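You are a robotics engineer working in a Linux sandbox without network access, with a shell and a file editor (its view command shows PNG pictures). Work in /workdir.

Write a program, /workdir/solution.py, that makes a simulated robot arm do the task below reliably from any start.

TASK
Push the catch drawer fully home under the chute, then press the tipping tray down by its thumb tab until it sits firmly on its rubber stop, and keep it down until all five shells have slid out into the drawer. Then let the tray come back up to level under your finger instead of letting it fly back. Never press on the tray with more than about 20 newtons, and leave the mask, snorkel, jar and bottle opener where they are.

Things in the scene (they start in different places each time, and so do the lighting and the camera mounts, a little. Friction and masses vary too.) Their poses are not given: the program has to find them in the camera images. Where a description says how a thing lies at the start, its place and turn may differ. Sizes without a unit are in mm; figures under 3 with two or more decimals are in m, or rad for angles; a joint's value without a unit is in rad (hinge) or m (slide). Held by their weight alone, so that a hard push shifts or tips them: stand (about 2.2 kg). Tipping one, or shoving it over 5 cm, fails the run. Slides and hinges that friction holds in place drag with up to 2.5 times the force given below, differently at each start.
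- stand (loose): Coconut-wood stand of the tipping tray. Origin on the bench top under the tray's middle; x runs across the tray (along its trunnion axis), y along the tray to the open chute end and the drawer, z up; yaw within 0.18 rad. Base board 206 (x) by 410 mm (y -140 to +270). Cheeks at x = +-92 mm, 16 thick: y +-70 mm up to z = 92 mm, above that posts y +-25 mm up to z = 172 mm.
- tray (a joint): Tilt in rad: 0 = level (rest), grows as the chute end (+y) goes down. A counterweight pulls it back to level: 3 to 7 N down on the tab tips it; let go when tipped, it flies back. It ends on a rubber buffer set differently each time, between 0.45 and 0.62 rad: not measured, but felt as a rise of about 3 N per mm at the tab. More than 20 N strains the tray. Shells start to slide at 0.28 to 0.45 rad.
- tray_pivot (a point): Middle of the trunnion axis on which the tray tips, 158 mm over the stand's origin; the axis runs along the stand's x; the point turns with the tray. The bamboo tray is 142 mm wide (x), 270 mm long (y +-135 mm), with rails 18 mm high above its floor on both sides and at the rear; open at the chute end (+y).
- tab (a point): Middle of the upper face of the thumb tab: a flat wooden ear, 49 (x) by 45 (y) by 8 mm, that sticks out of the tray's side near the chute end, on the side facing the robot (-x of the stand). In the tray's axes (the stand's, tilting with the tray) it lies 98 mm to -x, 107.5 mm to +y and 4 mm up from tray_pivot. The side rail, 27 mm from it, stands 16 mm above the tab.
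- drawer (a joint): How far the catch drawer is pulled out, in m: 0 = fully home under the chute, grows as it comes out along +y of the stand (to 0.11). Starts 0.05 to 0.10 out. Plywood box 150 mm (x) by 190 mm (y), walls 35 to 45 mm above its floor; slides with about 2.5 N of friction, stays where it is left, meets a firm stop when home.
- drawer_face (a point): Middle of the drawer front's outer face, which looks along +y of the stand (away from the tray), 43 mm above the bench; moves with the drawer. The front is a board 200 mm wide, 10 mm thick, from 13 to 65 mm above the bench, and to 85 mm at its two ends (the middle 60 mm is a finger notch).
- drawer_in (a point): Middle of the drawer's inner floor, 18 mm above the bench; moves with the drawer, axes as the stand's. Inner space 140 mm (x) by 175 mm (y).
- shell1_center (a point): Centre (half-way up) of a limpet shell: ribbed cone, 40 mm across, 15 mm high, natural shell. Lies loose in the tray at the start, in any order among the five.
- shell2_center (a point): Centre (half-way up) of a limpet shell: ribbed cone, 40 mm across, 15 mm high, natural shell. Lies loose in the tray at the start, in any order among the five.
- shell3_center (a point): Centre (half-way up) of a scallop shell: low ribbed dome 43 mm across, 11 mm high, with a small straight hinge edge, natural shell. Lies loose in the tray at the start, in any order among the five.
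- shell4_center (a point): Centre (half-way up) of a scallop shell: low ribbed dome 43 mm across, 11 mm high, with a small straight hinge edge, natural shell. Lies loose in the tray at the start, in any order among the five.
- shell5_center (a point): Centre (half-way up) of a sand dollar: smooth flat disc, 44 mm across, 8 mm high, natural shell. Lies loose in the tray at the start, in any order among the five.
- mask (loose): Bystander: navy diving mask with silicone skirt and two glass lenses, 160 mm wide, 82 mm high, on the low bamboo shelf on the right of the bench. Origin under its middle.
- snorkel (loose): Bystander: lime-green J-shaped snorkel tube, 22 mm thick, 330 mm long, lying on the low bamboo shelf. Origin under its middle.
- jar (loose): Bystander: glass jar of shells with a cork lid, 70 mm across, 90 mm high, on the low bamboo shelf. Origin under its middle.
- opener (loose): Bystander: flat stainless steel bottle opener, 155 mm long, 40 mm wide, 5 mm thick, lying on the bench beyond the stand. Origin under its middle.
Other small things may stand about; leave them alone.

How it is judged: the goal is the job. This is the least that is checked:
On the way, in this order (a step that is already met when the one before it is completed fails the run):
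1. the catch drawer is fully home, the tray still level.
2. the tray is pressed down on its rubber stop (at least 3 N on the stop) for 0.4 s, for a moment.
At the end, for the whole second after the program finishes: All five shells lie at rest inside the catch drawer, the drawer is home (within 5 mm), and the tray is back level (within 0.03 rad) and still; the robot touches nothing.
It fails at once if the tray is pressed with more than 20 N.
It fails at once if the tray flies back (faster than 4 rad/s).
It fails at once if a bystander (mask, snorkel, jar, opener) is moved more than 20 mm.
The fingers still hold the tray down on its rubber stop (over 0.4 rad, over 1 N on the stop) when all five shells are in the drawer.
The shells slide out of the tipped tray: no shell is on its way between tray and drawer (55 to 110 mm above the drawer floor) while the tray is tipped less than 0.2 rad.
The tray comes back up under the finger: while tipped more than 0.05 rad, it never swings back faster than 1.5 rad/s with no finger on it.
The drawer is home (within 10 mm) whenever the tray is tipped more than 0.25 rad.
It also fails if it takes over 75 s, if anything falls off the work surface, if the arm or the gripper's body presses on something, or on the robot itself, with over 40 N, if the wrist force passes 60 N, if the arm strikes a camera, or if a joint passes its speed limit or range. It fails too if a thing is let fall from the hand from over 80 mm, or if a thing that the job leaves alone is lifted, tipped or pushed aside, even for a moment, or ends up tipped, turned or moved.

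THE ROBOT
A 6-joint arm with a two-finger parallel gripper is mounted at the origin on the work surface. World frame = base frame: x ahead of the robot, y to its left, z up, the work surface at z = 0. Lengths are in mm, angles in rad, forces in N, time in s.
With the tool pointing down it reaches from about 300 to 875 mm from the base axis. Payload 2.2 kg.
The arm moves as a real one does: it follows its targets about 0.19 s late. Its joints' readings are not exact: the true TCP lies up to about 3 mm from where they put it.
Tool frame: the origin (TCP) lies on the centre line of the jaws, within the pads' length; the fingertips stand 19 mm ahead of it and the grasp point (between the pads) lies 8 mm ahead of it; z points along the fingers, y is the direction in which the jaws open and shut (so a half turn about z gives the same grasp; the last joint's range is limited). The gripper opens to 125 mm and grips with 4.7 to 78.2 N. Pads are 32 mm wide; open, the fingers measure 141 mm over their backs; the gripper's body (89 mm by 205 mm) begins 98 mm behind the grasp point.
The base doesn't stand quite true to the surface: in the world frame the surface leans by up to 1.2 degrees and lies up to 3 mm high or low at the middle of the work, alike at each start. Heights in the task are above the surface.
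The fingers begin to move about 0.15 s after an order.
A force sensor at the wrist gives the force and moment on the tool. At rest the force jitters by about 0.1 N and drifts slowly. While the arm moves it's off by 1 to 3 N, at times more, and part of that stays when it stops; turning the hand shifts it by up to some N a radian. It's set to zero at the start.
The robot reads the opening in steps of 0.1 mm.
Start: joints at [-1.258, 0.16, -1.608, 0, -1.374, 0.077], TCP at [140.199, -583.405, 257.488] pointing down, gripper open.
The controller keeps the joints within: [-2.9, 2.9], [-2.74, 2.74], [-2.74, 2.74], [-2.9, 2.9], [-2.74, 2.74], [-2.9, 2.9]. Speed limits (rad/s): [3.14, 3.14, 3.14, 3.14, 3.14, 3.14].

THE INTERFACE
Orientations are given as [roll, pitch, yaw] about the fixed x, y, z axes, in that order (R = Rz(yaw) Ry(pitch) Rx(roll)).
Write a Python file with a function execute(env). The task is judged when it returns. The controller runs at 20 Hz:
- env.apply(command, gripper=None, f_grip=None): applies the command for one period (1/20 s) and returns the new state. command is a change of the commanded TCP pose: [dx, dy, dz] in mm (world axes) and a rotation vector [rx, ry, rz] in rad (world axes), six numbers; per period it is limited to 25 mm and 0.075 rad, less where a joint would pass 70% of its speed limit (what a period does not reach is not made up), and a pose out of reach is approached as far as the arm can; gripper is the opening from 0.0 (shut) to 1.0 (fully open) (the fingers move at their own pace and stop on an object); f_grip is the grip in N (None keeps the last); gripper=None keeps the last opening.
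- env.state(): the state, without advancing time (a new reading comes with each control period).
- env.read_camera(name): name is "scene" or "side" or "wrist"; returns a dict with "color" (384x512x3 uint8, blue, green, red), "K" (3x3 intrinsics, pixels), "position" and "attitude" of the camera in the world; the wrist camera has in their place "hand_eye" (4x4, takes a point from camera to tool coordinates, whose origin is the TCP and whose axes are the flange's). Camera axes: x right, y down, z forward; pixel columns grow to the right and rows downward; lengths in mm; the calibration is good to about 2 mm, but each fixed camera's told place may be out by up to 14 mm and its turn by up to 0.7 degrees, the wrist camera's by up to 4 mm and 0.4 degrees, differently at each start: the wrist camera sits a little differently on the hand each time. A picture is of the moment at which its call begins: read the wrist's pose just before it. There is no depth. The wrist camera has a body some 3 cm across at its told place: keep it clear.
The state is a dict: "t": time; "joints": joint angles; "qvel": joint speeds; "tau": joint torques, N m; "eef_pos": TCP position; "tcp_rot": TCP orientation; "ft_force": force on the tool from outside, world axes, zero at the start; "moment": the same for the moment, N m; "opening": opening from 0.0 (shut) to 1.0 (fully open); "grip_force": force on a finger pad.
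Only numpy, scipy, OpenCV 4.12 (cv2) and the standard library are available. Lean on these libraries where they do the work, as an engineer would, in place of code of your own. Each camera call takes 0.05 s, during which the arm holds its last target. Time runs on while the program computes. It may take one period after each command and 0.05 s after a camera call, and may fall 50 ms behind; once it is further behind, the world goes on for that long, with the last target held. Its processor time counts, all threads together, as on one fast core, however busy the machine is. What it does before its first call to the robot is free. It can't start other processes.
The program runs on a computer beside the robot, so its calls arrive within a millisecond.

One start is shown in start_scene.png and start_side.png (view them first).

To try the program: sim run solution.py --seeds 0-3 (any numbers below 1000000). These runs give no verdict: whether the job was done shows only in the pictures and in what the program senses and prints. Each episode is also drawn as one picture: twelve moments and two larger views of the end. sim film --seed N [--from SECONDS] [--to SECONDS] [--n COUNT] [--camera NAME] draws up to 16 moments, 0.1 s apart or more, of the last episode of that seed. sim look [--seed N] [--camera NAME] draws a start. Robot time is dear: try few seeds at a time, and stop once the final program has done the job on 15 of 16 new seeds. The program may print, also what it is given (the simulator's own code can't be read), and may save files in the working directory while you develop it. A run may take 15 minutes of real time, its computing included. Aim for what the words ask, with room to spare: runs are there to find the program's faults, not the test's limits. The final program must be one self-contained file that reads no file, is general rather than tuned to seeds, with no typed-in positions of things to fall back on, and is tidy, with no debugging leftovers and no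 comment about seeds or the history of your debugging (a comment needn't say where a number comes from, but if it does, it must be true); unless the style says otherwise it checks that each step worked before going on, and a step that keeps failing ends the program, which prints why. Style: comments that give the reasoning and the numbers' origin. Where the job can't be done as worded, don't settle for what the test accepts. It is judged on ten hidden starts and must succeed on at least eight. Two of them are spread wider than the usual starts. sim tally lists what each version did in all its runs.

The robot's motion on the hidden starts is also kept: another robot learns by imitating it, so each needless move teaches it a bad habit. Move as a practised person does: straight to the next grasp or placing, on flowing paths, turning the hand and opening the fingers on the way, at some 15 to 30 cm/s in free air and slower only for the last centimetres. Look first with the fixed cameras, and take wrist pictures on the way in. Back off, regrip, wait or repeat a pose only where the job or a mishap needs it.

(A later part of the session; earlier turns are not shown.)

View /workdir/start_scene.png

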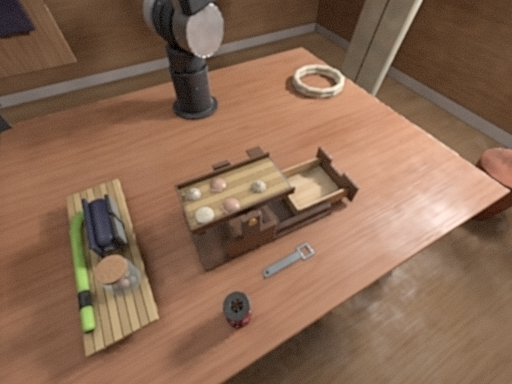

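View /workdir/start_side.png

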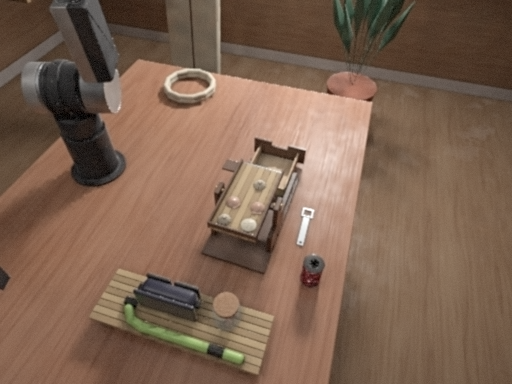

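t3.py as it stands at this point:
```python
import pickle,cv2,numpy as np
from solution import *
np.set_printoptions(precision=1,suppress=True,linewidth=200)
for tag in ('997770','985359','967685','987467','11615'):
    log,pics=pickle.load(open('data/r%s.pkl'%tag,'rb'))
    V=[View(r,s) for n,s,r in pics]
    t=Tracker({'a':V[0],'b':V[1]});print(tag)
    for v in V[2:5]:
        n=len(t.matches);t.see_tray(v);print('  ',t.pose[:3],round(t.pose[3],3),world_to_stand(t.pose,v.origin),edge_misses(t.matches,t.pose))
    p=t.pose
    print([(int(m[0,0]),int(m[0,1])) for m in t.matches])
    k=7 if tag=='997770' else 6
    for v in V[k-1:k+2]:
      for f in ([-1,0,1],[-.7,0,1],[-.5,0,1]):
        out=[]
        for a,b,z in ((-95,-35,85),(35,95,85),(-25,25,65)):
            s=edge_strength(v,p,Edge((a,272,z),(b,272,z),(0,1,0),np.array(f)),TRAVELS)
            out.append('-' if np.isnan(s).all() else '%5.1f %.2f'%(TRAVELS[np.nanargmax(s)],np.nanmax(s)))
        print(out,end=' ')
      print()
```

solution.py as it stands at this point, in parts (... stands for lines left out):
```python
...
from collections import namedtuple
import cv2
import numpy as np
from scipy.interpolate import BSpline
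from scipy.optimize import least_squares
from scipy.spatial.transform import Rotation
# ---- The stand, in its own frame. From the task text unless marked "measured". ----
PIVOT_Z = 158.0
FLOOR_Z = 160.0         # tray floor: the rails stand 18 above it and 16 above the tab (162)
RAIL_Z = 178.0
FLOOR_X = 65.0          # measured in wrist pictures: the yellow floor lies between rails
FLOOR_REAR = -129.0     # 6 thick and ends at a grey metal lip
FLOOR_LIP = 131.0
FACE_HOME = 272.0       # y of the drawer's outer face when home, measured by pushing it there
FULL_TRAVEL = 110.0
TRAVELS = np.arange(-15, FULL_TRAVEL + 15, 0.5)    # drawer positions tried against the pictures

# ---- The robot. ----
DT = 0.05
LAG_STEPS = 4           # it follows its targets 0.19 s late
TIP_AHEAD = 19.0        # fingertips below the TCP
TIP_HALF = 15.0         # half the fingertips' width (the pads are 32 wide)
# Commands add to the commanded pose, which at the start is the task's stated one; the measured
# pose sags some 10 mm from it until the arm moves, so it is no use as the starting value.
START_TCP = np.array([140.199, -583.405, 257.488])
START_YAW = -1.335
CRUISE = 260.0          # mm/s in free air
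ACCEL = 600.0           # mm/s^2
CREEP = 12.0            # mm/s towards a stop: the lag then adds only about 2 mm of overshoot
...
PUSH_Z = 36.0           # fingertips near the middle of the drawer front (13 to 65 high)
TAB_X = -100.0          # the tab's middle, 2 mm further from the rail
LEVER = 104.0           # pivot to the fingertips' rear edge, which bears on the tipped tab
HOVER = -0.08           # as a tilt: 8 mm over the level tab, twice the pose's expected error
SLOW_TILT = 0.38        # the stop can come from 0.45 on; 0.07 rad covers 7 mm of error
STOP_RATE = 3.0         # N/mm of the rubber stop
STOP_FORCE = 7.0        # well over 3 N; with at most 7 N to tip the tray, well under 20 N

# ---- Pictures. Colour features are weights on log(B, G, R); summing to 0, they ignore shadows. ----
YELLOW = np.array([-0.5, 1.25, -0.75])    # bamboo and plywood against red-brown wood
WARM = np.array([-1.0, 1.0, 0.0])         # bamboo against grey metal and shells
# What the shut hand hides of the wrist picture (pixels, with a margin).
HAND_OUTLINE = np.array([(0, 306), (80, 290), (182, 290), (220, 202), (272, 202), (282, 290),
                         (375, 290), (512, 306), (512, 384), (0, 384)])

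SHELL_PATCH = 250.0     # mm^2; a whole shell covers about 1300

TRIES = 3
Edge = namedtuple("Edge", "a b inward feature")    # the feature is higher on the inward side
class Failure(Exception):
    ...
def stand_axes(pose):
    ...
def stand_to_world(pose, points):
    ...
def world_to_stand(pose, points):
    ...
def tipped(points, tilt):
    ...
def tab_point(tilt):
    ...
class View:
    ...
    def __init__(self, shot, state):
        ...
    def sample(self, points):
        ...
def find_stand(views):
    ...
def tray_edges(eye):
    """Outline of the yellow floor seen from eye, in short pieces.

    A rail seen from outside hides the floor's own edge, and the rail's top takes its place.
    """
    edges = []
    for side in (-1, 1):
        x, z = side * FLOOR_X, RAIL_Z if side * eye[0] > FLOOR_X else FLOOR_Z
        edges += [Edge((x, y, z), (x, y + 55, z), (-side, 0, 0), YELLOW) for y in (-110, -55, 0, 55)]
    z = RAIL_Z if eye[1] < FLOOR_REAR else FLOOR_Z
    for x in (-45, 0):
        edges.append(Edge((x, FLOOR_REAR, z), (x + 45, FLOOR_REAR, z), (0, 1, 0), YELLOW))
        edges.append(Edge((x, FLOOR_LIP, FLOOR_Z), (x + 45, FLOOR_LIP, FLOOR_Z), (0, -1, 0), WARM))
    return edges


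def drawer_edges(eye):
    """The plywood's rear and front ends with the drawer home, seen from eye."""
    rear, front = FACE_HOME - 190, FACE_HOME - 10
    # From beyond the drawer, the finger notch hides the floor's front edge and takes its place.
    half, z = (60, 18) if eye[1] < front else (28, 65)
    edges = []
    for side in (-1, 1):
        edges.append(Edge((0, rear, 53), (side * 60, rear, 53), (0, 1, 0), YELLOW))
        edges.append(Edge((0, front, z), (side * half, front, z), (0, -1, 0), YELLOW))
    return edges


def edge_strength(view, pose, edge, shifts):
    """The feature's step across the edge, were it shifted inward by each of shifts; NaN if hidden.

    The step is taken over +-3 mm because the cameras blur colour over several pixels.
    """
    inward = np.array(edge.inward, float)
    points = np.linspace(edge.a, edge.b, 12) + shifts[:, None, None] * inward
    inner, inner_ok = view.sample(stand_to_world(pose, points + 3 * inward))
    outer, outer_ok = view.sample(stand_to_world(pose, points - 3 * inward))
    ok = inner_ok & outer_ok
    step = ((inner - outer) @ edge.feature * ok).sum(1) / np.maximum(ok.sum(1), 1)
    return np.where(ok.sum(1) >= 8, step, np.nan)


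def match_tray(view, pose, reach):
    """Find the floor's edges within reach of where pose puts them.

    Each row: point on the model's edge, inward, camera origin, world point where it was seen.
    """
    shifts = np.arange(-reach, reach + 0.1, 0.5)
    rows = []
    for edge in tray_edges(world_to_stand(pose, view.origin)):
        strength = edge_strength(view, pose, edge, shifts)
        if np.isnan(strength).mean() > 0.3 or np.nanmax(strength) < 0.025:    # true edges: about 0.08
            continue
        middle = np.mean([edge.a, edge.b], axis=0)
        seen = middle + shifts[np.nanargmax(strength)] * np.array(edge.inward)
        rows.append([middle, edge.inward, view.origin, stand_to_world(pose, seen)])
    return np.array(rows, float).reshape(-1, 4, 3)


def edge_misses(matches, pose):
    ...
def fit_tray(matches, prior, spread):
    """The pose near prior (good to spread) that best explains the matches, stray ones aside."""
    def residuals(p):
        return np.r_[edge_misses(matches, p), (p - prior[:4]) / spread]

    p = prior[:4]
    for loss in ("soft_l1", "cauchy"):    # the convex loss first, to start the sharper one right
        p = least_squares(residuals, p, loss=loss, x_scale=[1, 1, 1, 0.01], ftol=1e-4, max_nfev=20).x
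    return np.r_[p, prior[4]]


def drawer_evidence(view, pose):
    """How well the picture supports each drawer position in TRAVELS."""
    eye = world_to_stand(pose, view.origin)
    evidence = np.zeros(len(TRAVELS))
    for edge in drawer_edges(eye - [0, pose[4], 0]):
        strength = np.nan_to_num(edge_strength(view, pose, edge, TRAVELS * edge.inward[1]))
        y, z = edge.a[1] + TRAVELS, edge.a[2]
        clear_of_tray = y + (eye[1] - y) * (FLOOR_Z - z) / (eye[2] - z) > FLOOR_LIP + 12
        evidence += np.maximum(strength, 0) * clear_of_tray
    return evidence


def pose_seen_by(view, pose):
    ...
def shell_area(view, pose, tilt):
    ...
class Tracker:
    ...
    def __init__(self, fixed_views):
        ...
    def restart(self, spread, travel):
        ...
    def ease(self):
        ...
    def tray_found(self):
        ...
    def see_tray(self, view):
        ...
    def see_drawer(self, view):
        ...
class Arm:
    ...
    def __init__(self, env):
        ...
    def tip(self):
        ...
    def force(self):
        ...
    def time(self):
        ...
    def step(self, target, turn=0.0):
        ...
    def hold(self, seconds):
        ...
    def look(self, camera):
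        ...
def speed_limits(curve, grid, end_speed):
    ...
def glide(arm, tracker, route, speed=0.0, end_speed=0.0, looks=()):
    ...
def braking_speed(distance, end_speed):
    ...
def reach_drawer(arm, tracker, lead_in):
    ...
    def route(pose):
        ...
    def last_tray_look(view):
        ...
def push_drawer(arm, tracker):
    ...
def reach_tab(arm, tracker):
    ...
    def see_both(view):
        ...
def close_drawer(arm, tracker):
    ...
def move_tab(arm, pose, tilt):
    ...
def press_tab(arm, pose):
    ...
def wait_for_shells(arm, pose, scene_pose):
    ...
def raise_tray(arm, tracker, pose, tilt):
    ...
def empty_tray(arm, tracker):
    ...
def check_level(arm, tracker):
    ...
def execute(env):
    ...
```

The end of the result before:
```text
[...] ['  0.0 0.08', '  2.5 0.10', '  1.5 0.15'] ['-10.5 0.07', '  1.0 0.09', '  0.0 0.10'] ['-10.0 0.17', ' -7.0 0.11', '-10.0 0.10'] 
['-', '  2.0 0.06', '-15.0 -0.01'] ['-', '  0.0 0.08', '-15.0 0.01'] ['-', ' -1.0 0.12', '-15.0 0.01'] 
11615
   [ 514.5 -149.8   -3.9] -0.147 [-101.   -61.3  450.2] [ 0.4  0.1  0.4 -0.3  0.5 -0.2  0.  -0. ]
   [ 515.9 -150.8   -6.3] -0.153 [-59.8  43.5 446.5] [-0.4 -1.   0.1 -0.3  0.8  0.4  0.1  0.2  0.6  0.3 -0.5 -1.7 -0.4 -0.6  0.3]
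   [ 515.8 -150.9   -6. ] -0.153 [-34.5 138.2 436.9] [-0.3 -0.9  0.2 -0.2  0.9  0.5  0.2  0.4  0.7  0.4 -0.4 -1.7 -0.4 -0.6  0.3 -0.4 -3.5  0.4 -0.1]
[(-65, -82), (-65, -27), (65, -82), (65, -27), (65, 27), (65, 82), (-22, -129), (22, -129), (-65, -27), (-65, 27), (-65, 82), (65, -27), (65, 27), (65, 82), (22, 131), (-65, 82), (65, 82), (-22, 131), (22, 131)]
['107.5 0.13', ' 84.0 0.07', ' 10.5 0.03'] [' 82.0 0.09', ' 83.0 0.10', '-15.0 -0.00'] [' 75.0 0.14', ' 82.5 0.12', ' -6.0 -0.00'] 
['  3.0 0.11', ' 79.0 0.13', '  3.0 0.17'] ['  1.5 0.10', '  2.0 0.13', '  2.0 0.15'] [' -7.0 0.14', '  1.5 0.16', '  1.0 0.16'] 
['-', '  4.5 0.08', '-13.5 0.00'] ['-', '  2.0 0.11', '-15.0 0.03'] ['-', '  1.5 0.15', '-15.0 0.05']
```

```bash
cd /workdir; python3 - <<'E'
s=open('solution.py').read()
s=s.replace("FACE_HOME = 272.0 ","FACE_HOME = 273.5 ")
s=s.replace("TIP_HALF = 15.0         # half the fingertips' width (the pads are 32 wide)","TIP_HALF = 14.0         # half the fingertips' width, measured by touching the drawer's face")
s=s.replace("# What the shut hand","RUDDY = np.array([-0.7, 0.0, 1.0])        # bench against the stand's wood, shaded or in glare\n# What the shut hand")
s=s.replace("Colour features are weights on log(B, G, R); summing to 0, they ignore shadows. ----","Colour features are weights on log(B, G, R); a sum near 0 mutes shadows. ----")
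a=s.index("def drawer_edges");b=s.index("def edge_strength")
s=s[:a]+'''# Top edges of the drawer when home: its rear wall, and the front's two ends and finger notch.
DRAWER_EDGES = (
    [Edge((x, FACE_HOME - 190, 53), (x + 60, FACE_HOME - 190, 53), (0, 1, 0), YELLOW) for x in (-60, 0)]
    + [Edge((x0, FACE_HOME, z), (x1, FACE_HOME, z), (0, 1, 0), RUDDY)
       for x0, x1, z in ((-95, -35, 85), (-25, 25, 65), (35, 95, 85))])


'''+s[b:]
s=s.replace("""drawer_edges(eye - [0, pose[4], 0]):
        strength = np.nan_to_num(edge_strength(view, pose, edge, TRAVELS * edge.inward[1]))""","""DRAWER_EDGES:
        strength = np.nan_to_num(edge_strength(view, pose, edge, TRAVELS))""")
s=s.replace('''    """Outline of the yellow floor seen from eye, in short pieces.
''','''    """The tray's clearest edges seen from eye, in short pieces: the outline of its yellow floor,
    and the tab and the far rail against the bench.
''')
s=s.replace('''    edges = []
    for side in (-1, 1):
        x, z = side * FLOOR_X''','''    edges = [Edge((-122.5, y, 162), (-122.5, y + 18, 162), (-1, 0, 0), RUDDY) for y in (89, 108)]
    if eye[0] < 0:
        edges += [Edge((71, y, RAIL_Z), (71, y + 45, RAIL_Z), (1, 0, 0), RUDDY) for y in (-130, -85, 40, 85)]
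    for side in (-1, 1):
        x, z = side * FLOOR_X''')
s=s.replace("Find the floor's edges within","Find the tray's edges within")
open('solution.py','w').write(s)
E
cat > t3.py <<'E'
import pickle,cv2,numpy as np,sys,time
from solution import *
np.set_printoptions(precision=1,suppress=True,linewidth=220)
for tag in sys.argv[1:]:
    log,pics=pickle.load(open('data/r%s.pkl'%tag,'rb'))
    V=[View(r,s) for n,s,r in pics]
    t=Tracker({'a':V[0],'b':V[1]});print(tag)
    for v in V[2:5]:
        n=len(t.matches);t0=time.time();t.see_tray(v);print('  ',t.pose[:3],round(t.pose[3],3),'%.3f'%(time.time()-t0))
    print(' '.join('(%d,%d)%.1f'%(m[0,0],m[0,1],e) for m,e in zip(t.matches,edge_misses(t.matches,t.pose))))
    for v in V[4:6]: t.see_drawer(v);print('d',t.pose[4],t.evidence.max().round(2),end=' ')
    k=7 if tag=='997770' else 6
    t.restart((2,3,1,.004),0)
    for v in V[k:k+2]: t.see_drawer(v);print('d',t.pose[4],t.evidence.max().round(2),end=' ')
    print()
    for v in V[:2]:
        q=pose_seen_by(v,t.pose);print((q-t.pose)[:3],shell_area(v,q,0),end=' ')
    print([shell_area(v,t.pose,0) for v in V[2:5]])
E
python3 t3.py 997770 985359 967685 987467 11615
```

```text
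997770
   [561.6 -86.9  -1.5] -0.174 0.011
   [562.4 -87.   -2.2] -0.178 0.008
   [562.7 -85.7  -2.2] -0.18 0.008
(71,-107)-0.3 (71,-62)-1.2 (71,62)-1.6 (-65,-82)-0.4 (-65,-27)-0.4 (65,-82)-0.6 (65,-27)-0.0 (65,27)0.1 (-22,-129)-1.8 (22,-129)-1.4 (-122,98)-1.9 (-122,117)-1.8 (71,-62)-0.2 (71,62)-0.9 (71,107)-1.2 (-65,-27)0.3 (-65,27)-0.5 (65,-82)-0.9 (65,-27)-0.6 (65,27)-0.3 (65,82)-0.5 (22,131)-0.5 (-122,98)-2.7 (-122,117)-2.2 (71,62)-0.2 (71,107)-0.8 (-65,27)-0.2 (-65,82)-0.7 (65,27)-1.4 (65,82)-0.8 (22,131)-0.7
d 90.0 0.05 d 90.0 0.21 d 1.0 0.11 d 1.0 0.23 
[-2.6 -2.1  0. ] 1660.0 [  0.  -10.3   0. ] 324.0 [np.float64(1412.0), np.float64(1592.0), np.float64(1504.0)]
985359
   [603.5 -14.8  -2. ] 0.16 0.011
   [604.2 -14.6  -2.9] 0.154 0.007
   [604.2 -13.7  -3. ] 0.153 0.006
(71,-107)-0.4 (71,-62)-13.4 (71,62)-1.7 (-65,-82)-0.1 (-65,-27)-0.5 (65,-82)-0.3 (65,-27)-0.4 (65,27)0.1 (-22,-129)-1.7 (22,-129)-0.8 (-122,98)-0.7 (-122,117)-0.6 (71,62)-0.8 (71,107)-1.7 (-65,-27)0.3 (-65,27)-0.6 (-65,82)-1.5 (65,-27)-1.3 (65,27)-0.4 (65,82)-0.5 (22,131)-1.5 (-122,98)-0.2 (-122,117)-0.7 (71,62)-0.2 (71,107)-0.3 (-65,82)-1.3 (65,82)-0.8 (-22,131)-0.0 (22,131)-0.6
d 65.5 0.14 d 66.0 0.5 d 1.0 0.38 d 1.5 0.49 
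[ 7.5 -7.5 -0. ] 1532.0 [  4.5 -15.7   0. ] 1256.0 [np.float64(1476.0), np.float64(724.0), np.float64(404.0)]
967685
   [543.  -57.8  -4.2] -0.158 0.011
   [542.9 -57.4  -3.7] -0.154 0.008
   [543.6 -57.6  -5.4] -0.16 0.007
(71,-107)-0.2 (71,-62)-0.8 (71,62)-1.8 (-65,-82)0.1 (-65,-27)-0.4 (65,-82)-1.0 (65,-27)-0.5 (65,27)-1.0 (65,82)0.1 (-22,-129)-0.6 (22,-129)-0.6 (-122,98)-1.0 (-122,117)-0.5 (71,62)-1.1 (71,107)-1.7 (-65,-27)-0.5 (-65,27)-1.1 (-65,82)-2.2 (65,-27)-1.1 (65,27)-4.0 (65,82)-3.4 (22,131)-1.2 (-122,98)-1.2 (-122,117)-0.6 (71,107)-1.2 (-65,82)-3.4 (65,82)-3.4 (-22,131)0.1 (22,131)-0.7
d 78.0 0.21 d 79.0 0.58 d 0.5 0.46 d 0.5 0.58 
[ 1.  -0.2 -0. ] 1316.0 [19.   0.3  0. ] 1008.0 [np.float64(1404.0), np.float64(740.0), np.float64(600.0)]
987467
   [ 613.6 -139.9   -0.5] 0.102 0.010
   [ 613.4 -140.    -0.2] 0.107 0.007
   [ 613.5 -140.    -0.4] 0.106 0.007
(71,-107)-0.2 (71,-62)-1.1 (71,62)-4.4 (-65,-82)1.0 (-65,-27)-0.5 (65,-82)-34.5 (65,-27)0.5 (65,27)-3.0 (65,82)-1.0 (-22,-129)-0.4 (22,-129)0.6 (-122,98)-0.0 (-122,117)0.4 (71,62)-3.2 (71,107)-4.5 (-65,-27)0.0 (-65,27)-1.8 (-65,82)-3.5 (65,-27)-0.4 (65,27)-1.7 (65,82)-0.4 (22,131)0.0 (-122,98)-1.3 (-122,117)-0.2 (71,107)-3.7 (-65,82)-3.2 (65,82)-0.8 (-22,131)1.0 (22,131)-0.5
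d 62.5 0.17 d 62.5 0.46 d 1.0 0.2 d 1.0 0.28 
[4.7 0.8 0. ] 1176.0 [11.2 -9.6 -0. ] 316.0 [np.float64(1512.0), np.float64(568.0), np.float64(0.0)]
11615
   [ 515.2 -150.6   -6.6] -0.153 0.011
   [ 516.3 -151.1   -8.8] -0.157 0.007
   [ 516.7 -151.4   -9.6] -0.158 0.008
(71,-107)-0.2 (71,-62)-0.1 (71,62)-1.5 (-65,-82)-0.4 (-65,-27)-1.3 (65,-82)-1.3 (65,-27)-1.4 (65,27)0.0 (65,82)-0.0 (-22,-129)-0.5 (22,-129)-0.0 (-122,98)-0.8 (-122,117)-0.2 (71,62)-1.0 (71,107)-1.2 (-65,-27)-0.0 (-65,27)-0.8 (-65,82)-2.1 (65,-27)-2.4 (65,27)-0.6 (65,82)-0.8 (22,131)-1.0 (-122,98)-1.7 (-122,117)-1.2 (71,107)-0.2 (-65,82)-2.6 (65,82)-3.8 (-22,131)0.3 (22,131)-0.2
d 78.5 0.13 d 79.5 0.4 d 1.5 0.37 d 1.5 0.47 
[-10.5   0.    0. ] 1712.0 [-5.8 -2.7  0. ] 960.0 [np.float64(1540.0), np.float64(764.0), np.float64(620.0)]
```

```bash
cd /workdir; python3 - <<'E'
s=open('solution.py').read()
s=s.replace('''    The step is taken over +-3 mm because the cameras blur colour over several pixels.
    """
    inward = np.array(edge.inward, float)
    points = np.linspace(edge.a, edge.b, 12) + shifts[:, None, None] * inward
    inner, inner_ok = view.sample(stand_to_world(pose, points + 3 * inward))
    outer, outer_ok = view.sample(stand_to_world(pose, points - 3 * inward))
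''','''    The cameras blur colour, so the step is taken over +-3 pixels. In log colours that blur also
    moves an edge about a pixel towards its dark, outer side, which is allowed for.
    """
    inward = np.array(edge.inward, float)
    pixel = np.linalg.norm(stand_to_world(pose, edge.a) - view.origin) / view.K[0, 0]
    points = np.linspace(edge.a, edge.b, 12) + (shifts[:, None, None] - 0.8 * pixel) * inward
    inner, inner_ok = view.sample(stand_to_world(pose, points + 3 * pixel * inward))
    outer, outer_ok = view.sample(stand_to_world(pose, points - 3 * pixel * inward))
''')
a=s.index("    def residuals(p):");b=s.index("    return np.r_[p, prior[4]]")
s=s[:a]+'''    def residuals(p, power):
        misses = edge_misses(matches, p)
        return np.r_[misses / (1 + (misses / 1.5) ** 2) ** power, (p - prior[:4]) / spread]

    # Large misses first count linearly, which finds the right valley, and then hardly at all.
    p = prior[:4]
    for power in (0.25, 0.45):
        p = least_squares(residuals, p, args=(power,), method="lm", ftol=1e-4, max_nfev=150).x
'''+s[b:]
open('solution.py','w').write(s)
E
python3 t3.py 997770 985359 967685 987467 11615;cat solution.py rec.py > dev.py; sim run dev.py --seeds 1-4
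```

```text
997770
   [562.3 -86.4  -2.4] -0.174 0.011
   [563.2 -86.4  -3.4] -0.177 0.006
   [563.3 -86.2  -3.6] -0.178 0.006
(71,-107)0.3 (71,-62)-0.1 (71,62)-0.4 (-65,-82)0.0 (-65,-27)-0.5 (65,-82)0.4 (65,-27)0.4 (65,27)0.4 (-22,-129)-1.1 (22,-129)-0.3 (-122,98)-0.4 (-122,117)-0.3 (71,-62)0.9 (71,62)-0.1 (71,107)-0.3 (-65,-27)0.2 (-65,27)-0.1 (65,-82)0.0 (65,-27)-0.2 (65,27)0.0 (65,82)0.3 (22,131)-0.7 (-122,98)-1.3 (-122,117)-0.7 (71,62)0.4 (71,107)-0.1 (-65,27)-0.1 (-65,82)-0.7 (65,27)-0.4 (65,82)0.1 (22,131)-0.3
d 91.0 0.06 d 90.5 0.24 d 2.5 0.11 d 2.5 0.24 
[-17.6  -1.1  -0. ] 1696.0 [ -6.9 -12.9  -0. ] 448.0 [np.float64(1448.0), np.float64(1580.0), np.float64(1536.0)]
985359
   [603.6 -14.4  -2.6] 0.161 0.010
   [604.2 -14.1  -3. ] 0.157 0.006
   [604.2 -13.9  -2.9] 0.155 0.006
(71,-107)0.3 (71,-62)-13.1 (71,62)-0.5 (-65,-82)0.2 (-65,-27)-0.1 (65,-82)0.5 (65,-27)0.8 (65,27)1.0 (-22,-129)-0.9 (22,-129)-0.1 (-122,98)-0.1 (-122,117)0.0 (71,62)0.1 (71,107)-0.2 (-65,-27)1.0 (-65,27)0.1 (-65,82)-0.7 (65,-27)-0.1 (65,27)0.2 (65,82)0.1 (22,131)-0.8 (-122,98)-0.3 (-122,117)-0.3 (71,62)0.8 (71,107)0.7 (-65,82)-0.2 (65,82)-0.3 (-22,131)0.2 (22,131)-0.4
d 66.5 0.14 d 67.5 0.54 d 2.0 0.34 d 2.5 0.45 
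[ 7.5 -3.4 -0. ] 1568.0 [  0.2 -11.2  -0. ] 1204.0 [np.float64(1488.0), np.float64(724.0), np.float64(404.0)]
967685
   [543.  -56.4  -4. ] -0.153 0.010
   [543.7 -57.2  -5.4] -0.154 0.006
   [543.9 -57.5  -5.8] -0.154 0.006
(71,-107)0.2 (71,-62)-0.1 (71,62)-0.4 (-65,-82)0.5 (-65,-27)-0.3 (65,-82)0.0 (65,-27)0.2 (65,27)-0.1 (65,82)0.1 (-22,-129)0.9 (22,-129)0.1 (-122,98)-0.4 (-122,117)-0.4 (71,62)-0.2 (71,107)-0.3 (-65,-27)-5.5 (-65,27)-0.6 (-65,82)-1.2 (65,-27)-0.3 (65,27)-2.7 (65,82)-2.6 (22,131)-0.0 (-122,98)-0.7 (-122,117)-0.2 (71,107)-0.1 (-65,82)-2.7 (65,82)-2.9 (-22,131)0.7 (22,131)0.2
d 79.0 0.22 d 80.5 0.62 d 0.5 0.43 d 1.0 0.56 
[-11.4   5.   -0. ] 1572.0 [12.  -0.1 -0. ] 1064.0 [np.float64(1420.0), np.float64(740.0), np.float64(584.0)]
987467
   [ 613.6 -139.    -0.9] 0.107 0.010
   [ 613.5 -139.9   -3.3] 0.127 0.007
   [ 613.7 -140.2   -3.7] 0.126 0.006
(71,-107)-0.0 (71,-62)-0.1 (71,62)-0.3 (-65,-82)0.4 (-65,-27)-0.5 (65,-82)-33.8 (65,-27)-0.1 (65,27)-4.7 (65,82)-3.8 (-22,-129)0.3 (22,-129)0.4 (-122,98)-0.2 (-122,117)-0.1 (71,62)0.0 (71,107)-0.6 (-65,-27)-0.1 (-65,27)-1.0 (-65,82)-1.5 (65,-27)-0.2 (65,27)-3.3 (65,82)-2.8 (22,131)-0.1 (-122,98)-1.1 (-122,117)-1.1 (71,107)-0.1 (-65,82)-1.8 (65,82)-2.9 (-22,131)1.3 (22,131)0.2
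d 62.5 0.19 d 63.5 0.51 d 2.0 0.23 d 2.0 0.32 
[2.5 3.5 0. ] 1252.0 [ 13.4 -11.   -0. ] 268.0 [np.float64(1532.0), np.float64(520.0), np.float64(0.0)]
11615
   [ 512.4 -148.    -1.8] -0.15 0.012
   [ 516.5 -150.5   -8.7] -0.153 0.006
   [ 516.6 -151.    -8.7] -0.155 0.006
(71,-107)0.1 (71,-62)-0.2 (71,62)-1.1 (-65,-82)-0.1 (-65,-27)-0.3 (65,-82)0.3 (65,-27)-0.5 (65,27)0.7 (65,82)1.0 (-22,-129)0.5 (22,-129)0.8 (-122,98)-0.4 (-122,117)0.2 (71,62)-0.0 (71,107)-0.3 (-65,-27)1.0 (-65,27)0.2 (-65,82)-0.6 (65,-27)-1.1 (65,27)0.2 (65,82)0.0 (22,131)-0.0 (-122,98)-1.7 (-122,117)-1.2 (71,107)0.7 (-65,82)-1.3 (65,82)-1.3 (-22,131)1.1 (22,131)0.5
d 79.0 0.13 d 80.5 0.45 d 1.5 0.34 d 1.5 0.45 
[-12.2  -0.9  -0. ] 1668.0 [-5.2 -8.2 -0. ] 956.0 [np.float64(1508.0), np.float64(776.0), np.float64(620.0)]
seed 1: ran (16.85 s)
  peaks (forces smoothed over 0.04 s; joint_speed as a share of its limit): {'wrist_N': 13.89, 'joint_speed': 0.17}
  printed:
    coarse [604.   -12.     0.     0.16 110.  ]
    t=5.55 pose [604.279 -13.873  -3.086   0.156  67.5  ] 29 28 ev 0.54
    t=7.55 pushed tip [  0.6 288.2  35.9] cmd 282.4 F [ 0.3  8.1 -5. ]
    t=9.40 pose [604.506 -13.582  -2.657   0.156   2.   ] 7 ev 0.46
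    t=12.40 press (np.float64(0.5637711627304747), np.float64(0.5637711627304747)) touch z 164.0 free -0.3 tip 5.0 last 13.9 max 13.9
     seen off [ 7.502 -3.55  -0.004 -0.001]
     seen off [ -0.064 -11.585  -0.001   0.001]
    area 0@0.55; area 0@0.55; area 0@0.55; area 0@0.55; t=13.20 F [-2.5  6.4 12.4]
    area 0@0.00; area 0@0.00; level [-0.   0.  -1.   0.5 -1.  -1.5]
    Done: drawer home, tray emptied and level.
    TAG 985359
seed 2: ran (16.2 s)
  peaks (forces smoothed over 0.04 s; joint_speed as a share of its limit): {'wrist_N': 12.95, 'joint_speed': 0.27}
  printed:
    coarse [536.   -48.     0.    -0.16 110.  ]
    t=5.30 pose [543.784 -57.668  -5.625  -0.155  80.5  ] 29 25 ev 0.63
    t=7.35 pushed tip [  0.3 285.6  36.2] cmd 282.6 F [ 1.   6.1 -2.5]
    t=9.20 pose [543.462 -59.753  -5.674  -0.155   1.   ] 7 ev 0.55
    t=11.85 press (np.float64(0.510814975345148), np.float64(0.510814975345148)) touch z 166.1 free -0.1 tip 4.4 last 12.2 max 12.2
     seen off [-12.44  -1.    -0.     0.  ]
     seen off [13.326  8.395 -0.001  0.002]
    area 0@0.49; area 0@0.49; area 0@0.49; area 0@0.49; t=12.65 F [-2.8  2.8 12.2]
    area 0@0.00; area 0@0.00; level [-0.5 -0.5 -0.5  0.  -2.  -2. ]
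    Done: drawer home, tray emptied and level.
    TAG 967685
seed 3: ran (16.15 s)
  peaks (forces smoothed over 0.04 s; joint_speed as a share of its limit): {'wrist_N': 14.13, 'joint_speed': 0.17}
  printed:
    coarse [ 616.   -136.      0.      0.16  110.  ]
    t=5.20 pose [ 613.704 -140.178   -3.668    0.126   63.5  ] 29 23 ev 0.53
    t=7.10 pushed tip [  0.7 289.   35.8] cmd 283.2 F [ 0.7  8.5 -4.4]
    t=8.95 pose [ 614.    -140.857   -3.915    0.126    2.   ] 7 ev 0.32
    t=11.75 press (np.float64(0.5406065796389917), np.float64(0.5406065796389917)) touch z 164.0 free -1.1 tip 4.4 last 13.6 max 13.6
     seen off [2.112 4.207 0.    0.002]
     seen off [11.914 -2.829 -0.001 -0.001]
    area 0@0.53; area 0@0.53; area 0@0.53; area 0@0.53; t=12.55 F [-1.6  7.  11.7]
    area 0@0.00; area 0@0.00; level [-0.  -0.5 -1.  -0.  -1.  -2. ]
    Done: drawer home, tray emptied and level.
    TAG 987467
seed 4: ran (15.8 s)
  peaks (forces smoothed over 0.04 s; joint_speed as a share of its limit): {'wrist_N': 13.29, 'joint_speed': 0.27}
  printed:
    coarse [ 500.   -148.      0.     -0.16  110.  ]
    t=4.90 pose [ 516.512 -150.968   -8.496   -0.156   80.5  ] 29 29 ev 0.46
    t=6.85 pushed tip [  0.8 289.3  36.3] cmd 284.2 F [ 0.1 10.3 -5.2]
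    t=8.70 pose [ 517.242 -151.818   -8.873   -0.156    1.5  ] 7 ev 0.44
    t=11.40 press (np.float64(0.5222302222831463), np.float64(0.5222302222831463)) touch z 169.4 free -0.8 tip 5.3 last 13.8 max 13.8
     seen off [-21.203   1.191  -0.002   0.001]
     seen off [-5.99  -6.995 -0.001  0.003]
    area 0@0.50; area 0@0.50; area 0@0.50; area 0@0.50; t=12.20 F [-2.1  5.7 12.6]
    area 0@0.00; area 0@0.00; level [ 0.  -1.  -1.5  0.5  1.  -1.  -1.5]
    Done: drawer home, tray emptied and level.
    TAG 11615
seed 1 drawn, picture: /workdir/pics/film_20_1.png
seed 2 drawn, picture: /workdir/pics/film_20_2.png
seed 3 drawn, picture: /workdir/pics/film_20_3.png
seed 4 drawn, picture: /workdir/pics/film_20_4.png
4 run
```

View /workdir/pics/film_20_4.png

```bash
cd /workdir; cat > t4.py <<'E'
import pickle,numpy as np,sys
from solution import *
np.set_printoptions(precision=1,suppress=True,linewidth=220)
log,pics=pickle.load(open('data/r11615.pkl','rb'))
p=np.array([516.5,-151,-8.5,-.156,0])
prev=None
for c,s in log:
    tip=world_to_stand(p,s['eef_pos']-[0,0,19])
    if prev is not None and (4.4<s['t']<7.5 or 8.4<s['t']<11.5 or s['t']>12.3 or round(s['t']*20)%4==0): print('%.2f'%s['t'],tip,'v %.0f'%(np.linalg.norm(tip-prev[0])/(s['t']-prev[1])),stand_axes(p)@s['ft_force'],s['tcp_rot'].round(3).tolist() if round(s['t']*20)%20==0 else '')
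    prev=tip,s['t']
E
python3 t4.py
```

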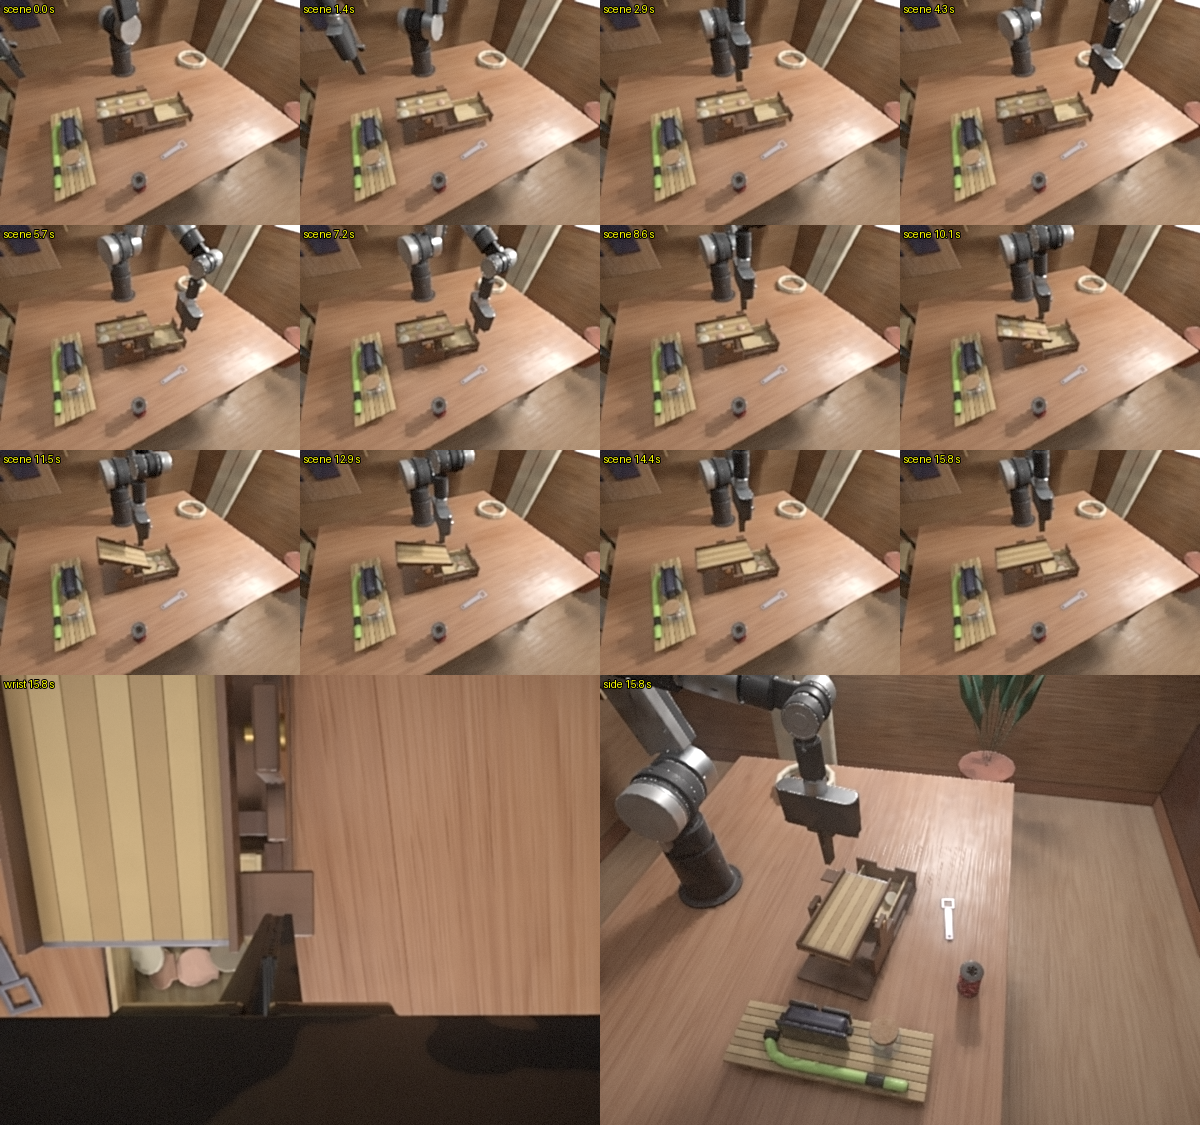

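```text
0.20 [-306.2 -480.3  237.8] v 3 [ 0.1 -0.2 -0.2] 
0.40 [-302.6 -475.8  243.2] v 78 [-1.9 -0.3  0.5] 
0.60 [-289.7 -449.1  246.2] v 194 [-0.4 -0.9 -0.2] 
0.80 [-269.9 -405.6  248. ] v 253 [1.  0.4 1.7] 
1.00 [-248.1 -359.3  249.5] v 256 [-0.3  0.  -2.1] [-3.141, 0.0, -1.532]
1.20 [-226.8 -312.   250.6] v 260 [-1.   0.4 -1.4] 
1.40 [-205.4 -264.7  251.4] v 260 [ 0.6  0.7 -2.3] 
1.60 [-184.  -217.4  252.1] v 259 [-0.9  0.3 -0.3] 
1.80 [-162.7 -170.1  252.5] v 259 [ 0.4  0.6 -0.7] 
2.00 [-141.6 -122.7  252.7] v 259 [-0.4  0.4  1.1] [-3.139, -0.0, -1.721]
2.20 [-121.9  -74.8  252.3] v 259 [-0.3  1.   0.6] 
2.40 [-103.7  -26.8  251.1] v 259 [ 0.1  0.7 -2.3] 
2.80 [-68.8  65.3 248.9] v 266 [-2.2  0.4 -0.6] 
3.00 [-49.6 115.1 245.9] v 267 [-0.7  2.4 -1.2] [3.139, -0.0, -1.728]
3.20 [-36.6 160.2 242.6] v 224 [ 1.3 -0.1  0.4] 
3.40 [-23.9 209.4 234.5] v 260 [0.9 1.9 0.2] 
3.60 [-15.7 252.3 226.7] v 185 [0.1 2.4 0.4] 
3.80 [ -7.2 289.8 216. ] v 200 [ 0.4  2.5 -0.3] 
4.00 [ -1.9 326.7 199.9] v 236 [-1.  -0.6 -0.9] [-3.141, 0.0, -1.726]
4.20 [  0.1 365.9 169.8] v 252 [ 0.1  0.4 -0.3] 
4.40 [  1.1 393.1 127.5] v 248 [-0.8  1.4 -0. ] 
4.45 [  1.8 397.3 116. ] v 245 [-0.4  0.7  0.1] 
4.50 [  1.8 399.9 103.6] v 254 [-0.3  2.2 -0.5] 
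4.55 [  1.3 401.   91. ] v 254 [-0.8  3.1 -2.9] 
4.60 [  0.8 400.9  79.2] v 237 [-0.7  1.7 -2.3] 
4.65 [  0.5 400.3  68.7] v 210 [ 1.4  1.1 -1.7] 
4.70 [ -0.1 399.6  59.8] v 180 [ 0.   1.6 -1.4] 
4.75 [ -0.6 398.1  52.5] v 149 [ 0.5  1.3 -0.8] 
4.80 [ -0.7 395.3  47. ] v 124 [ 0.   1.1 -0.2] 
4.85 [ -0.5 391.6  43.1] v 107 [0.2 2.4 0.2] 
4.90 [ -0.2 387.4  40.4] v 101 [ 0.1  1.8 -0.8] 
4.95 [ -0.1 382.9  38.3] v 99 [-1.3  1.2 -1.1] 
5.00 [ -0.2 378.9  37.2] v 83 [-0.8  0.9 -0.9] [3.14, -0.001, -1.727]
5.05 [  0.2 376.1  36.9] v 56 [-0.5  1.8 -1.3] 
5.10 [  0.6 373.9  37. ] v 45 [-0.4  2.  -0.8] 
5.15 [  0.9 371.8  37.1] v 43 [-0.7  2.3 -0.6] 
5.20 [  0.9 369.7  37. ] v 41 [-1.  -0.5  1.3] 
5.25 [  0.9 369.6  37.1] v 4 [-1.3  6.8 -1.3] 
5.30 [  0.9 368.5  37.1] v 22 [-1.5  8.1 -1.2] 
5.35 [  0.9 365.9  37. ] v 51 [-2.   5.9 -0.4] 
5.40 [  0.9 363.4  37. ] v 50 [-1.6  6.9 -0.5] 
5.45 [  0.9 360.4  37. ] v 61 [-1.8  7.5 -1.8] 
5.50 [  0.9 355.9  36.9] v 90 [-1.2  7.6 -1.4] 
5.55 [  0.9 350.5  36.9] v 110 [-1.1  7.3 -1.9] 
5.60 [  0.9 344.6  36.8] v 118 [-0.3  7.7 -1.8] 
5.65 [  0.9 338.4  36.7] v 124 [-0.6  7.7 -2.4] 
5.70 [  0.9 332.1  36.7] v 126 [ 0.1  6.1 -1.5] 
5.75 [  0.9 326.   36.6] v 122 [ 0.4  6.6 -2.6] 
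5.80 [  0.9 320.3  36.5] v 113 [ 0.2  6.4 -2.8] 
5.85 [  0.9 315.3  36.5] v 102 [-1.1  5.7 -4.5] 
5.90 [  0.9 310.8  36.4] v 89 [-0.6  5.5 -4.5] 
5.95 [  0.9 307.   36.4] v 76 [-0.2  5.6 -5.3] 
6.00 [  0.9 303.8  36.4] v 64 [ 0.5  5.5 -5. ] [-3.139, 0.004, -1.727]
6.05 [  0.9 301.2  36.4] v 53 [ 1.2  6.4 -5.1] 
6.10 [  0.9 299.1  36.4] v 41 [ 0.7  6.6 -4.6] 
6.15 [  0.9 297.5  36.4] v 31 [ 1.2  6.1 -5.2] 
6.20 [  0.9 296.4  36.4] v 22 [ 1.   6.6 -4.2] 
6.25 [  0.9 295.6  36.4] v 16 [ 0.7  6.3 -4.2] 
6.30 [  0.9 294.9  36.4] v 14 [ 0.6  6.1 -4.2] 
6.35 [  0.9 294.2  36.4] v 14 [ 0.4  5.8 -4.4] 
6.40 [  0.9 293.6  36.4] v 12 [ 1.1  6.  -4.1] 
6.45 [  0.8 293.   36.3] v 12 [ 0.9  6.2 -4.8] 
6.50 [  0.9 292.4  36.3] v 12 [ 0.8  6.7 -4.8] 
6.55 [  0.8 291.8  36.3] v 12 [ 1.3  6.4 -4.6] 
6.60 [  0.8 291.2  36.3] v 12 [ 0.9  6.6 -4.6] 
6.65 [  0.9 290.6  36.3] v 12 [ 1.   6.2 -4.5] 
6.70 [  0.8 290.   36.3] v 12 [ 1.3  6.1 -4.6] 
6.75 [  0.8 289.4  36.3] v 12 [ 0.8  6.4 -4.6] 
6.80 [  0.9 289.3  36.4] v 1 [ 0.4  8.8 -4.9] 
6.85 [  0.8 289.3  36.3] v 1 [ 0.2 10.3 -5.2] 
6.90 [  0.8 289.3  36.4] v 0 [ 0.3 11.6 -5.3] 
6.95 [  0.9 289.3  36.4] v 1 [ 0.3 12.2 -6. ] 
7.00 [  0.8 289.3  36.4] v 0 [ 0.7 11.5 -7.3] [-3.138, 0.007, -1.727]
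7.05 [  0.7 289.2  36.4] v 2 [ 1.  10.7 -8.1] 
7.10 [  0.  289.1  37. ] v 19 [ 1.5  6.3 -6.2] 
7.15 [ -1.2 289.3  39.5] v 56 [ 0.2  1.2 -2.7] 
7.20 [ -2.2 290.4  43.6] v 86 [-1.3 -0.1 -1.8] 
7.25 [ -2.4 293.3  49.3] v 129 [-0.7  1.2 -2.5] 
7.30 [ -2.5 296.4  57.2] v 169 [ 1.3  1.7 -0.8] 
7.35 [ -2.7 298.6  66.7] v 197 [ 0.9  1.4 -1.1] 
7.40 [ -3.5 299.5  77.5] v 217 [-0.3  1.8 -0.7] 
7.45 [ -4.8 299.   89.1] v 232 [-0.7  2.4 -0.9] 
7.60 [-11.1 291.7 125.5] v 262 [0.3 3.1 2. ] 
7.80 [-24.3 267.9 164.9] v 196 [ 2.4  2.5 -0.4] 
8.00 [-44.3 231.6 191.5] v 257 [-1.5  3.7  0.4] [-3.135, 0.002, -1.724]
8.20 [-66.6 188.3 207.3] v 255 [-1.  -2.8 -0.3] 
8.40 [-84.6 151.1 208.1] v 203 [-2.6  0.9 -0.8] 
8.45 [-88.8 142.6 206.2] v 193 [-3.1 -0.1  1.1] 
8.50 [-91.7 135.7 203. ] v 162 [-3.3  0.2  0.1] 
8.55 [-93.7 130.  198.5] v 150 [-2.3  0.1 -0.5] 
8.60 [-95.4 125.5 193. ] v 147 [-1.4 -0.4 -1.4] 
8.65 [-97.  122.1 187.2] v 138 [-0.4  0.1 -1.3] 
8.70 [-98.1 119.8 182. ] v 116 [-0.6  0.7 -1. ] 
8.75 [-98.7 118.6 177.5] v 93 [-0.6  1.  -1.9] 
8.80 [-99.2 117.9 174.2] v 69 [-0.2  1.2 -0.8] 
8.85 [-99.  117.6 171.9] v 47 [-1.   1.4 -0.8] 
8.90 [-98.7 117.6 170. ] v 38 [-0.1  1.9 -0.3] 
8.95 [-98.6 117.6 168.2] v 36 [-0.4  1.7  4.8] 
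9.00 [-98.6 117.6 167.1] v 22 [-2.   1.5  5.1] [-3.141, -0.0, -1.726]
9.05 [-98.6 117.7 165.5] v 33 [-3.2  1.7  6.3] 
9.10 [-98.6 117.7 163.5] v 40 [-1.7  1.5  6. ] 
9.15 [-98.6 117.7 161.6] v 37 [-1.9  1.8  6.3] 
9.20 [-98.6 117.7 159.9] v 35 [-2.8  2.   6.3] 
9.25 [-98.6 117.6 158. ] v 38 [-1.9  0.9  5.5] 
9.30 [-98.6 117.5 155.8] v 44 [-2.1  1.   5.9] 
9.35 [-98.6 117.3 153.2] v 52 [-2.5  0.6  6.8] 
9.40 [-98.6 117.1 150.3] v 58 [-2.8  0.6  5.9] 
9.45 [-98.6 116.7 147.3] v 61 [-2.   0.1  6.1] 
9.50 [-98.7 116.2 144.2] v 63 [-2.2 -0.6  5.9] 
9.55 [-98.7 115.6 141.1] v 64 [-1.7 -0.3  7. ] 
9.60 [-98.7 114.9 137.9] v 64 [-2.3 -0.7  6.5] 
9.65 [-98.7 114.2 134.9] v 63 [-1.8 -1.6  6.5] 
9.70 [-98.7 113.4 132.1] v 58 [-2.2 -1.6  6.5] 
9.75 [-98.7 112.8 129.7] v 49 [-1.7 -1.3  6.6] 
9.80 [-98.6 112.3 127.9] v 39 [-1.3 -1.9  6.5] 
9.85 [-98.6 111.9 126.5] v 29 [-1.8 -1.7  6.3] 
9.90 [-98.6 111.6 125.4] v 22 [-2.7 -1.4  6.3] 
9.95 [-98.6 111.4 124.7] v 14 [-2.  -1.3  6.3] 
10.00 [-98.5 111.2 124.2] v 11 [-2.2 -1.1  6.7] [-3.141, -0.001, -1.727]
10.05 [-98.5 111.1 123.7] v 11 [-3.  -0.8  6.2] 
10.10 [-98.5 110.9 123.1] v 12 [-2.4 -0.4  6. ] 
10.15 [-98.5 110.7 122.6] v 12 [-2.5 -0.6  6.3] 
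10.20 [-98.5 110.5 122. ] v 11 [-2.2  0.1  6.6] 
10.25 [-98.5 110.3 121.5] v 12 [-2.  -0.   6.1] 
10.30 [-98.5 110.2 120.9] v 12 [-2.2 -0.4  5.9] 
10.35 [-98.5 110.  120.4] v 11 [-2.1 -0.3  5.5] 
10.40 [-98.4 109.8 119.9] v 11 [-2.3  0.1  5.9] 
10.45 [-98.4 109.6 119.4] v 11 [-2.3 -0.3  5.9] 
10.50 [-98.4 109.5 118.8] v 12 [-2.3  0.5  5.2] 
10.55 [-98.3 109.4 118.2] v 12 [-2.1  0.7  5.5] 
10.60 [-98.2 109.3 117.6] v 12 [-1.6  1.1  4.7] 
10.65 [-98.2 109.2 117.1] v 12 [-1.9  1.2  4.9] 
10.70 [-98.2 108.9 116.5] v 13 [-1.7  0.9  4.9] 
10.75 [-98.1 108.8 115.7] v 15 [-1.1  1.7  4.2] 
10.80 [-98.1 108.5 115.1] v 14 [-0.8  1.8  4.8] 
10.85 [-98.1 108.4 114.5] v 13 [-0.8  2.9  4.6] 
10.90 [-98.1 108.1 113.8] v 14 [-1.   2.9  4.7] 
10.95 [-98.1 107.8 113.2] v 13 [0.1 3.2 4.7] 
11.00 [-98.1 107.5 112.6] v 13 [0.3 3.4 4.5] [-3.139, 0.001, -1.727]
11.05 [-98.1 107.2 112. ] v 13 [0.1 3.5 4.8] 
11.10 [-98.1 106.9 111.5] v 12 [0.3 3.6 5.5] 
11.15 [-98.1 106.8 111.3] v 5 [-0.2  4.2  7.7] 
11.20 [-98.1 106.7 111.1] v 4 [-0.8  4.9  9.4] 
11.25 [-98.1 106.7 110.9] v 3 [-1.3  5.3 10.9] 
11.30 [-98.  106.6 110.8] v 2 [-1.8  5.5 11.9] 
11.35 [-98.  106.6 110.8] v 1 [-2.   5.5 12.2] 
11.40 [-98.  106.6 110.8] v 0 [-2.   5.8 12.6] 
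11.45 [-98.  106.6 110.8] v 0 [-2.   5.8 12.6] 
11.60 [-98.  106.6 110.8] v 0 [-2.   5.7 12.7] 
12.00 [-98.  106.6 110.8] v 0 [-2.   5.7 12.7] [-3.14, 0.002, -1.727]
12.35 [-98.  106.6 110.8] v 0 [-2.   5.8 12.6] 
12.40 [-98.  106.6 110.8] v 0 [-1.9  5.6 12.7] 
12.45 [-98.  106.6 110.8] v 1 [-1.   5.5 10.6] 
12.50 [-98.1 106.7 111.1] v 6 [0.8 4.1 6.6] 
12.55 [-98.3 107.  111.8] v 15 [2.9 2.9 2. ] 
12.60 [-98.6 107.8 113.3] v 35 [2.5 3.9 1.8] 
12.65 [-98.8 109.  115.9] v 57 [3.4 4.8 2.5] 
12.70 [-98.7 110.4 118.9] v 67 [2.5 5.7 2.4] 
12.75 [-98.8 111.6 122. ] v 67 [1.1 5.6 2.9] 
12.80 [-98.7 112.8 125.1] v 65 [2.2 5.6 2.2] 
12.85 [-98.8 113.8 128. ] v 61 [1.7 6.  2.5] 
12.90 [-98.8 114.6 130.8] v 59 [1.9 5.5 3.2] 
12.95 [-98.9 115.3 133.7] v 59 [1.6 5.5 2.9] 
13.00 [-99.  116.  136.6] v 60 [2.1 6.4 3.3] [-3.141, 0.002, -1.728]
13.05 [-99.  116.5 139.5] v 60 [1.2 6.1 3.9] 
13.10 [-99.1 116.9 142.5] v 60 [1.3 6.3 3.2] 
13.15 [-99.2 117.3 145.5] v 60 [1.3 5.5 2.9] 
13.20 [-99.2 117.6 148.4] v 59 [1.4 6.6 3.4] 
13.25 [-99.2 117.9 151.2] v 55 [0.7 6.6 4. ] 
13.30 [-99.2 118.  153.5] v 47 [0.5 6.6 4.7] 
13.35 [-99.3 118.  155.5] v 39 [-0.5  6.1  4.7] 
13.40 [-99.3 118.  157.2] v 35 [0.4 5.8 4. ] 
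13.45 [-99.4 117.9 158.9] v 34 [1.3 5.6 4.5] 
13.50 [-99.4 117.9 160.5] v 33 [0.5 5.3 4. ] 
13.55 [-99.4 117.9 162.2] v 32 [1.  5.1 4.2] 
13.60 [-99.4 117.7 163.8] v 32 [0.5 5.2 4.1] 
13.65 [-99.5 117.6 165.3] v 31 [0.3 5.3 4. ] 
13.70 [-99.5 117.5 166.8] v 31 [0.3 5.5 4. ] 
13.75 [-99.6 117.2 168.4] v 31 [0.8 3.4 3.1] 
13.80 [-101.3  115.7  169.6] v 51 [-0.9  0.1 -1.2] 
13.85 [-102.6  115.6  171.5] v 46 [-1.1  1.4 -2.2] 
13.90 [-102.2  115.6  175.7] v 85 [-0.7  1.8 -2.1] 
13.95 [-101.2  115.7  181.7] v 121 [-0.6  0.8 -1.6] 
14.00 [-100.1  116.   188.4] v 137 [-1.1  2.1  0.2] [3.139, -0.003, -1.726]
14.05 [-99.1 116.1 195. ] v 133 [-0.6  2.   0.2] 
14.10 [-98.5 116.2 200.5] v 111 [ 0.2  2.6 -0.1] 
14.15 [-98.3 116.4 204.6] v 82 [0.  2.1 0.7] 
14.20 [-98.4 116.5 207.2] v 52 [-0.5  0.8  0.5] 
14.25 [-98.7 116.5 208.6] v 30 [-0.3  1.  -0.4] 
14.30 [-99.  116.4 209.4] v 16 [-0.9  1.2 -0.8] 
14.35 [-99.3 116.4 209.7] v 9 [-0.8  1.1 -0.4]
```

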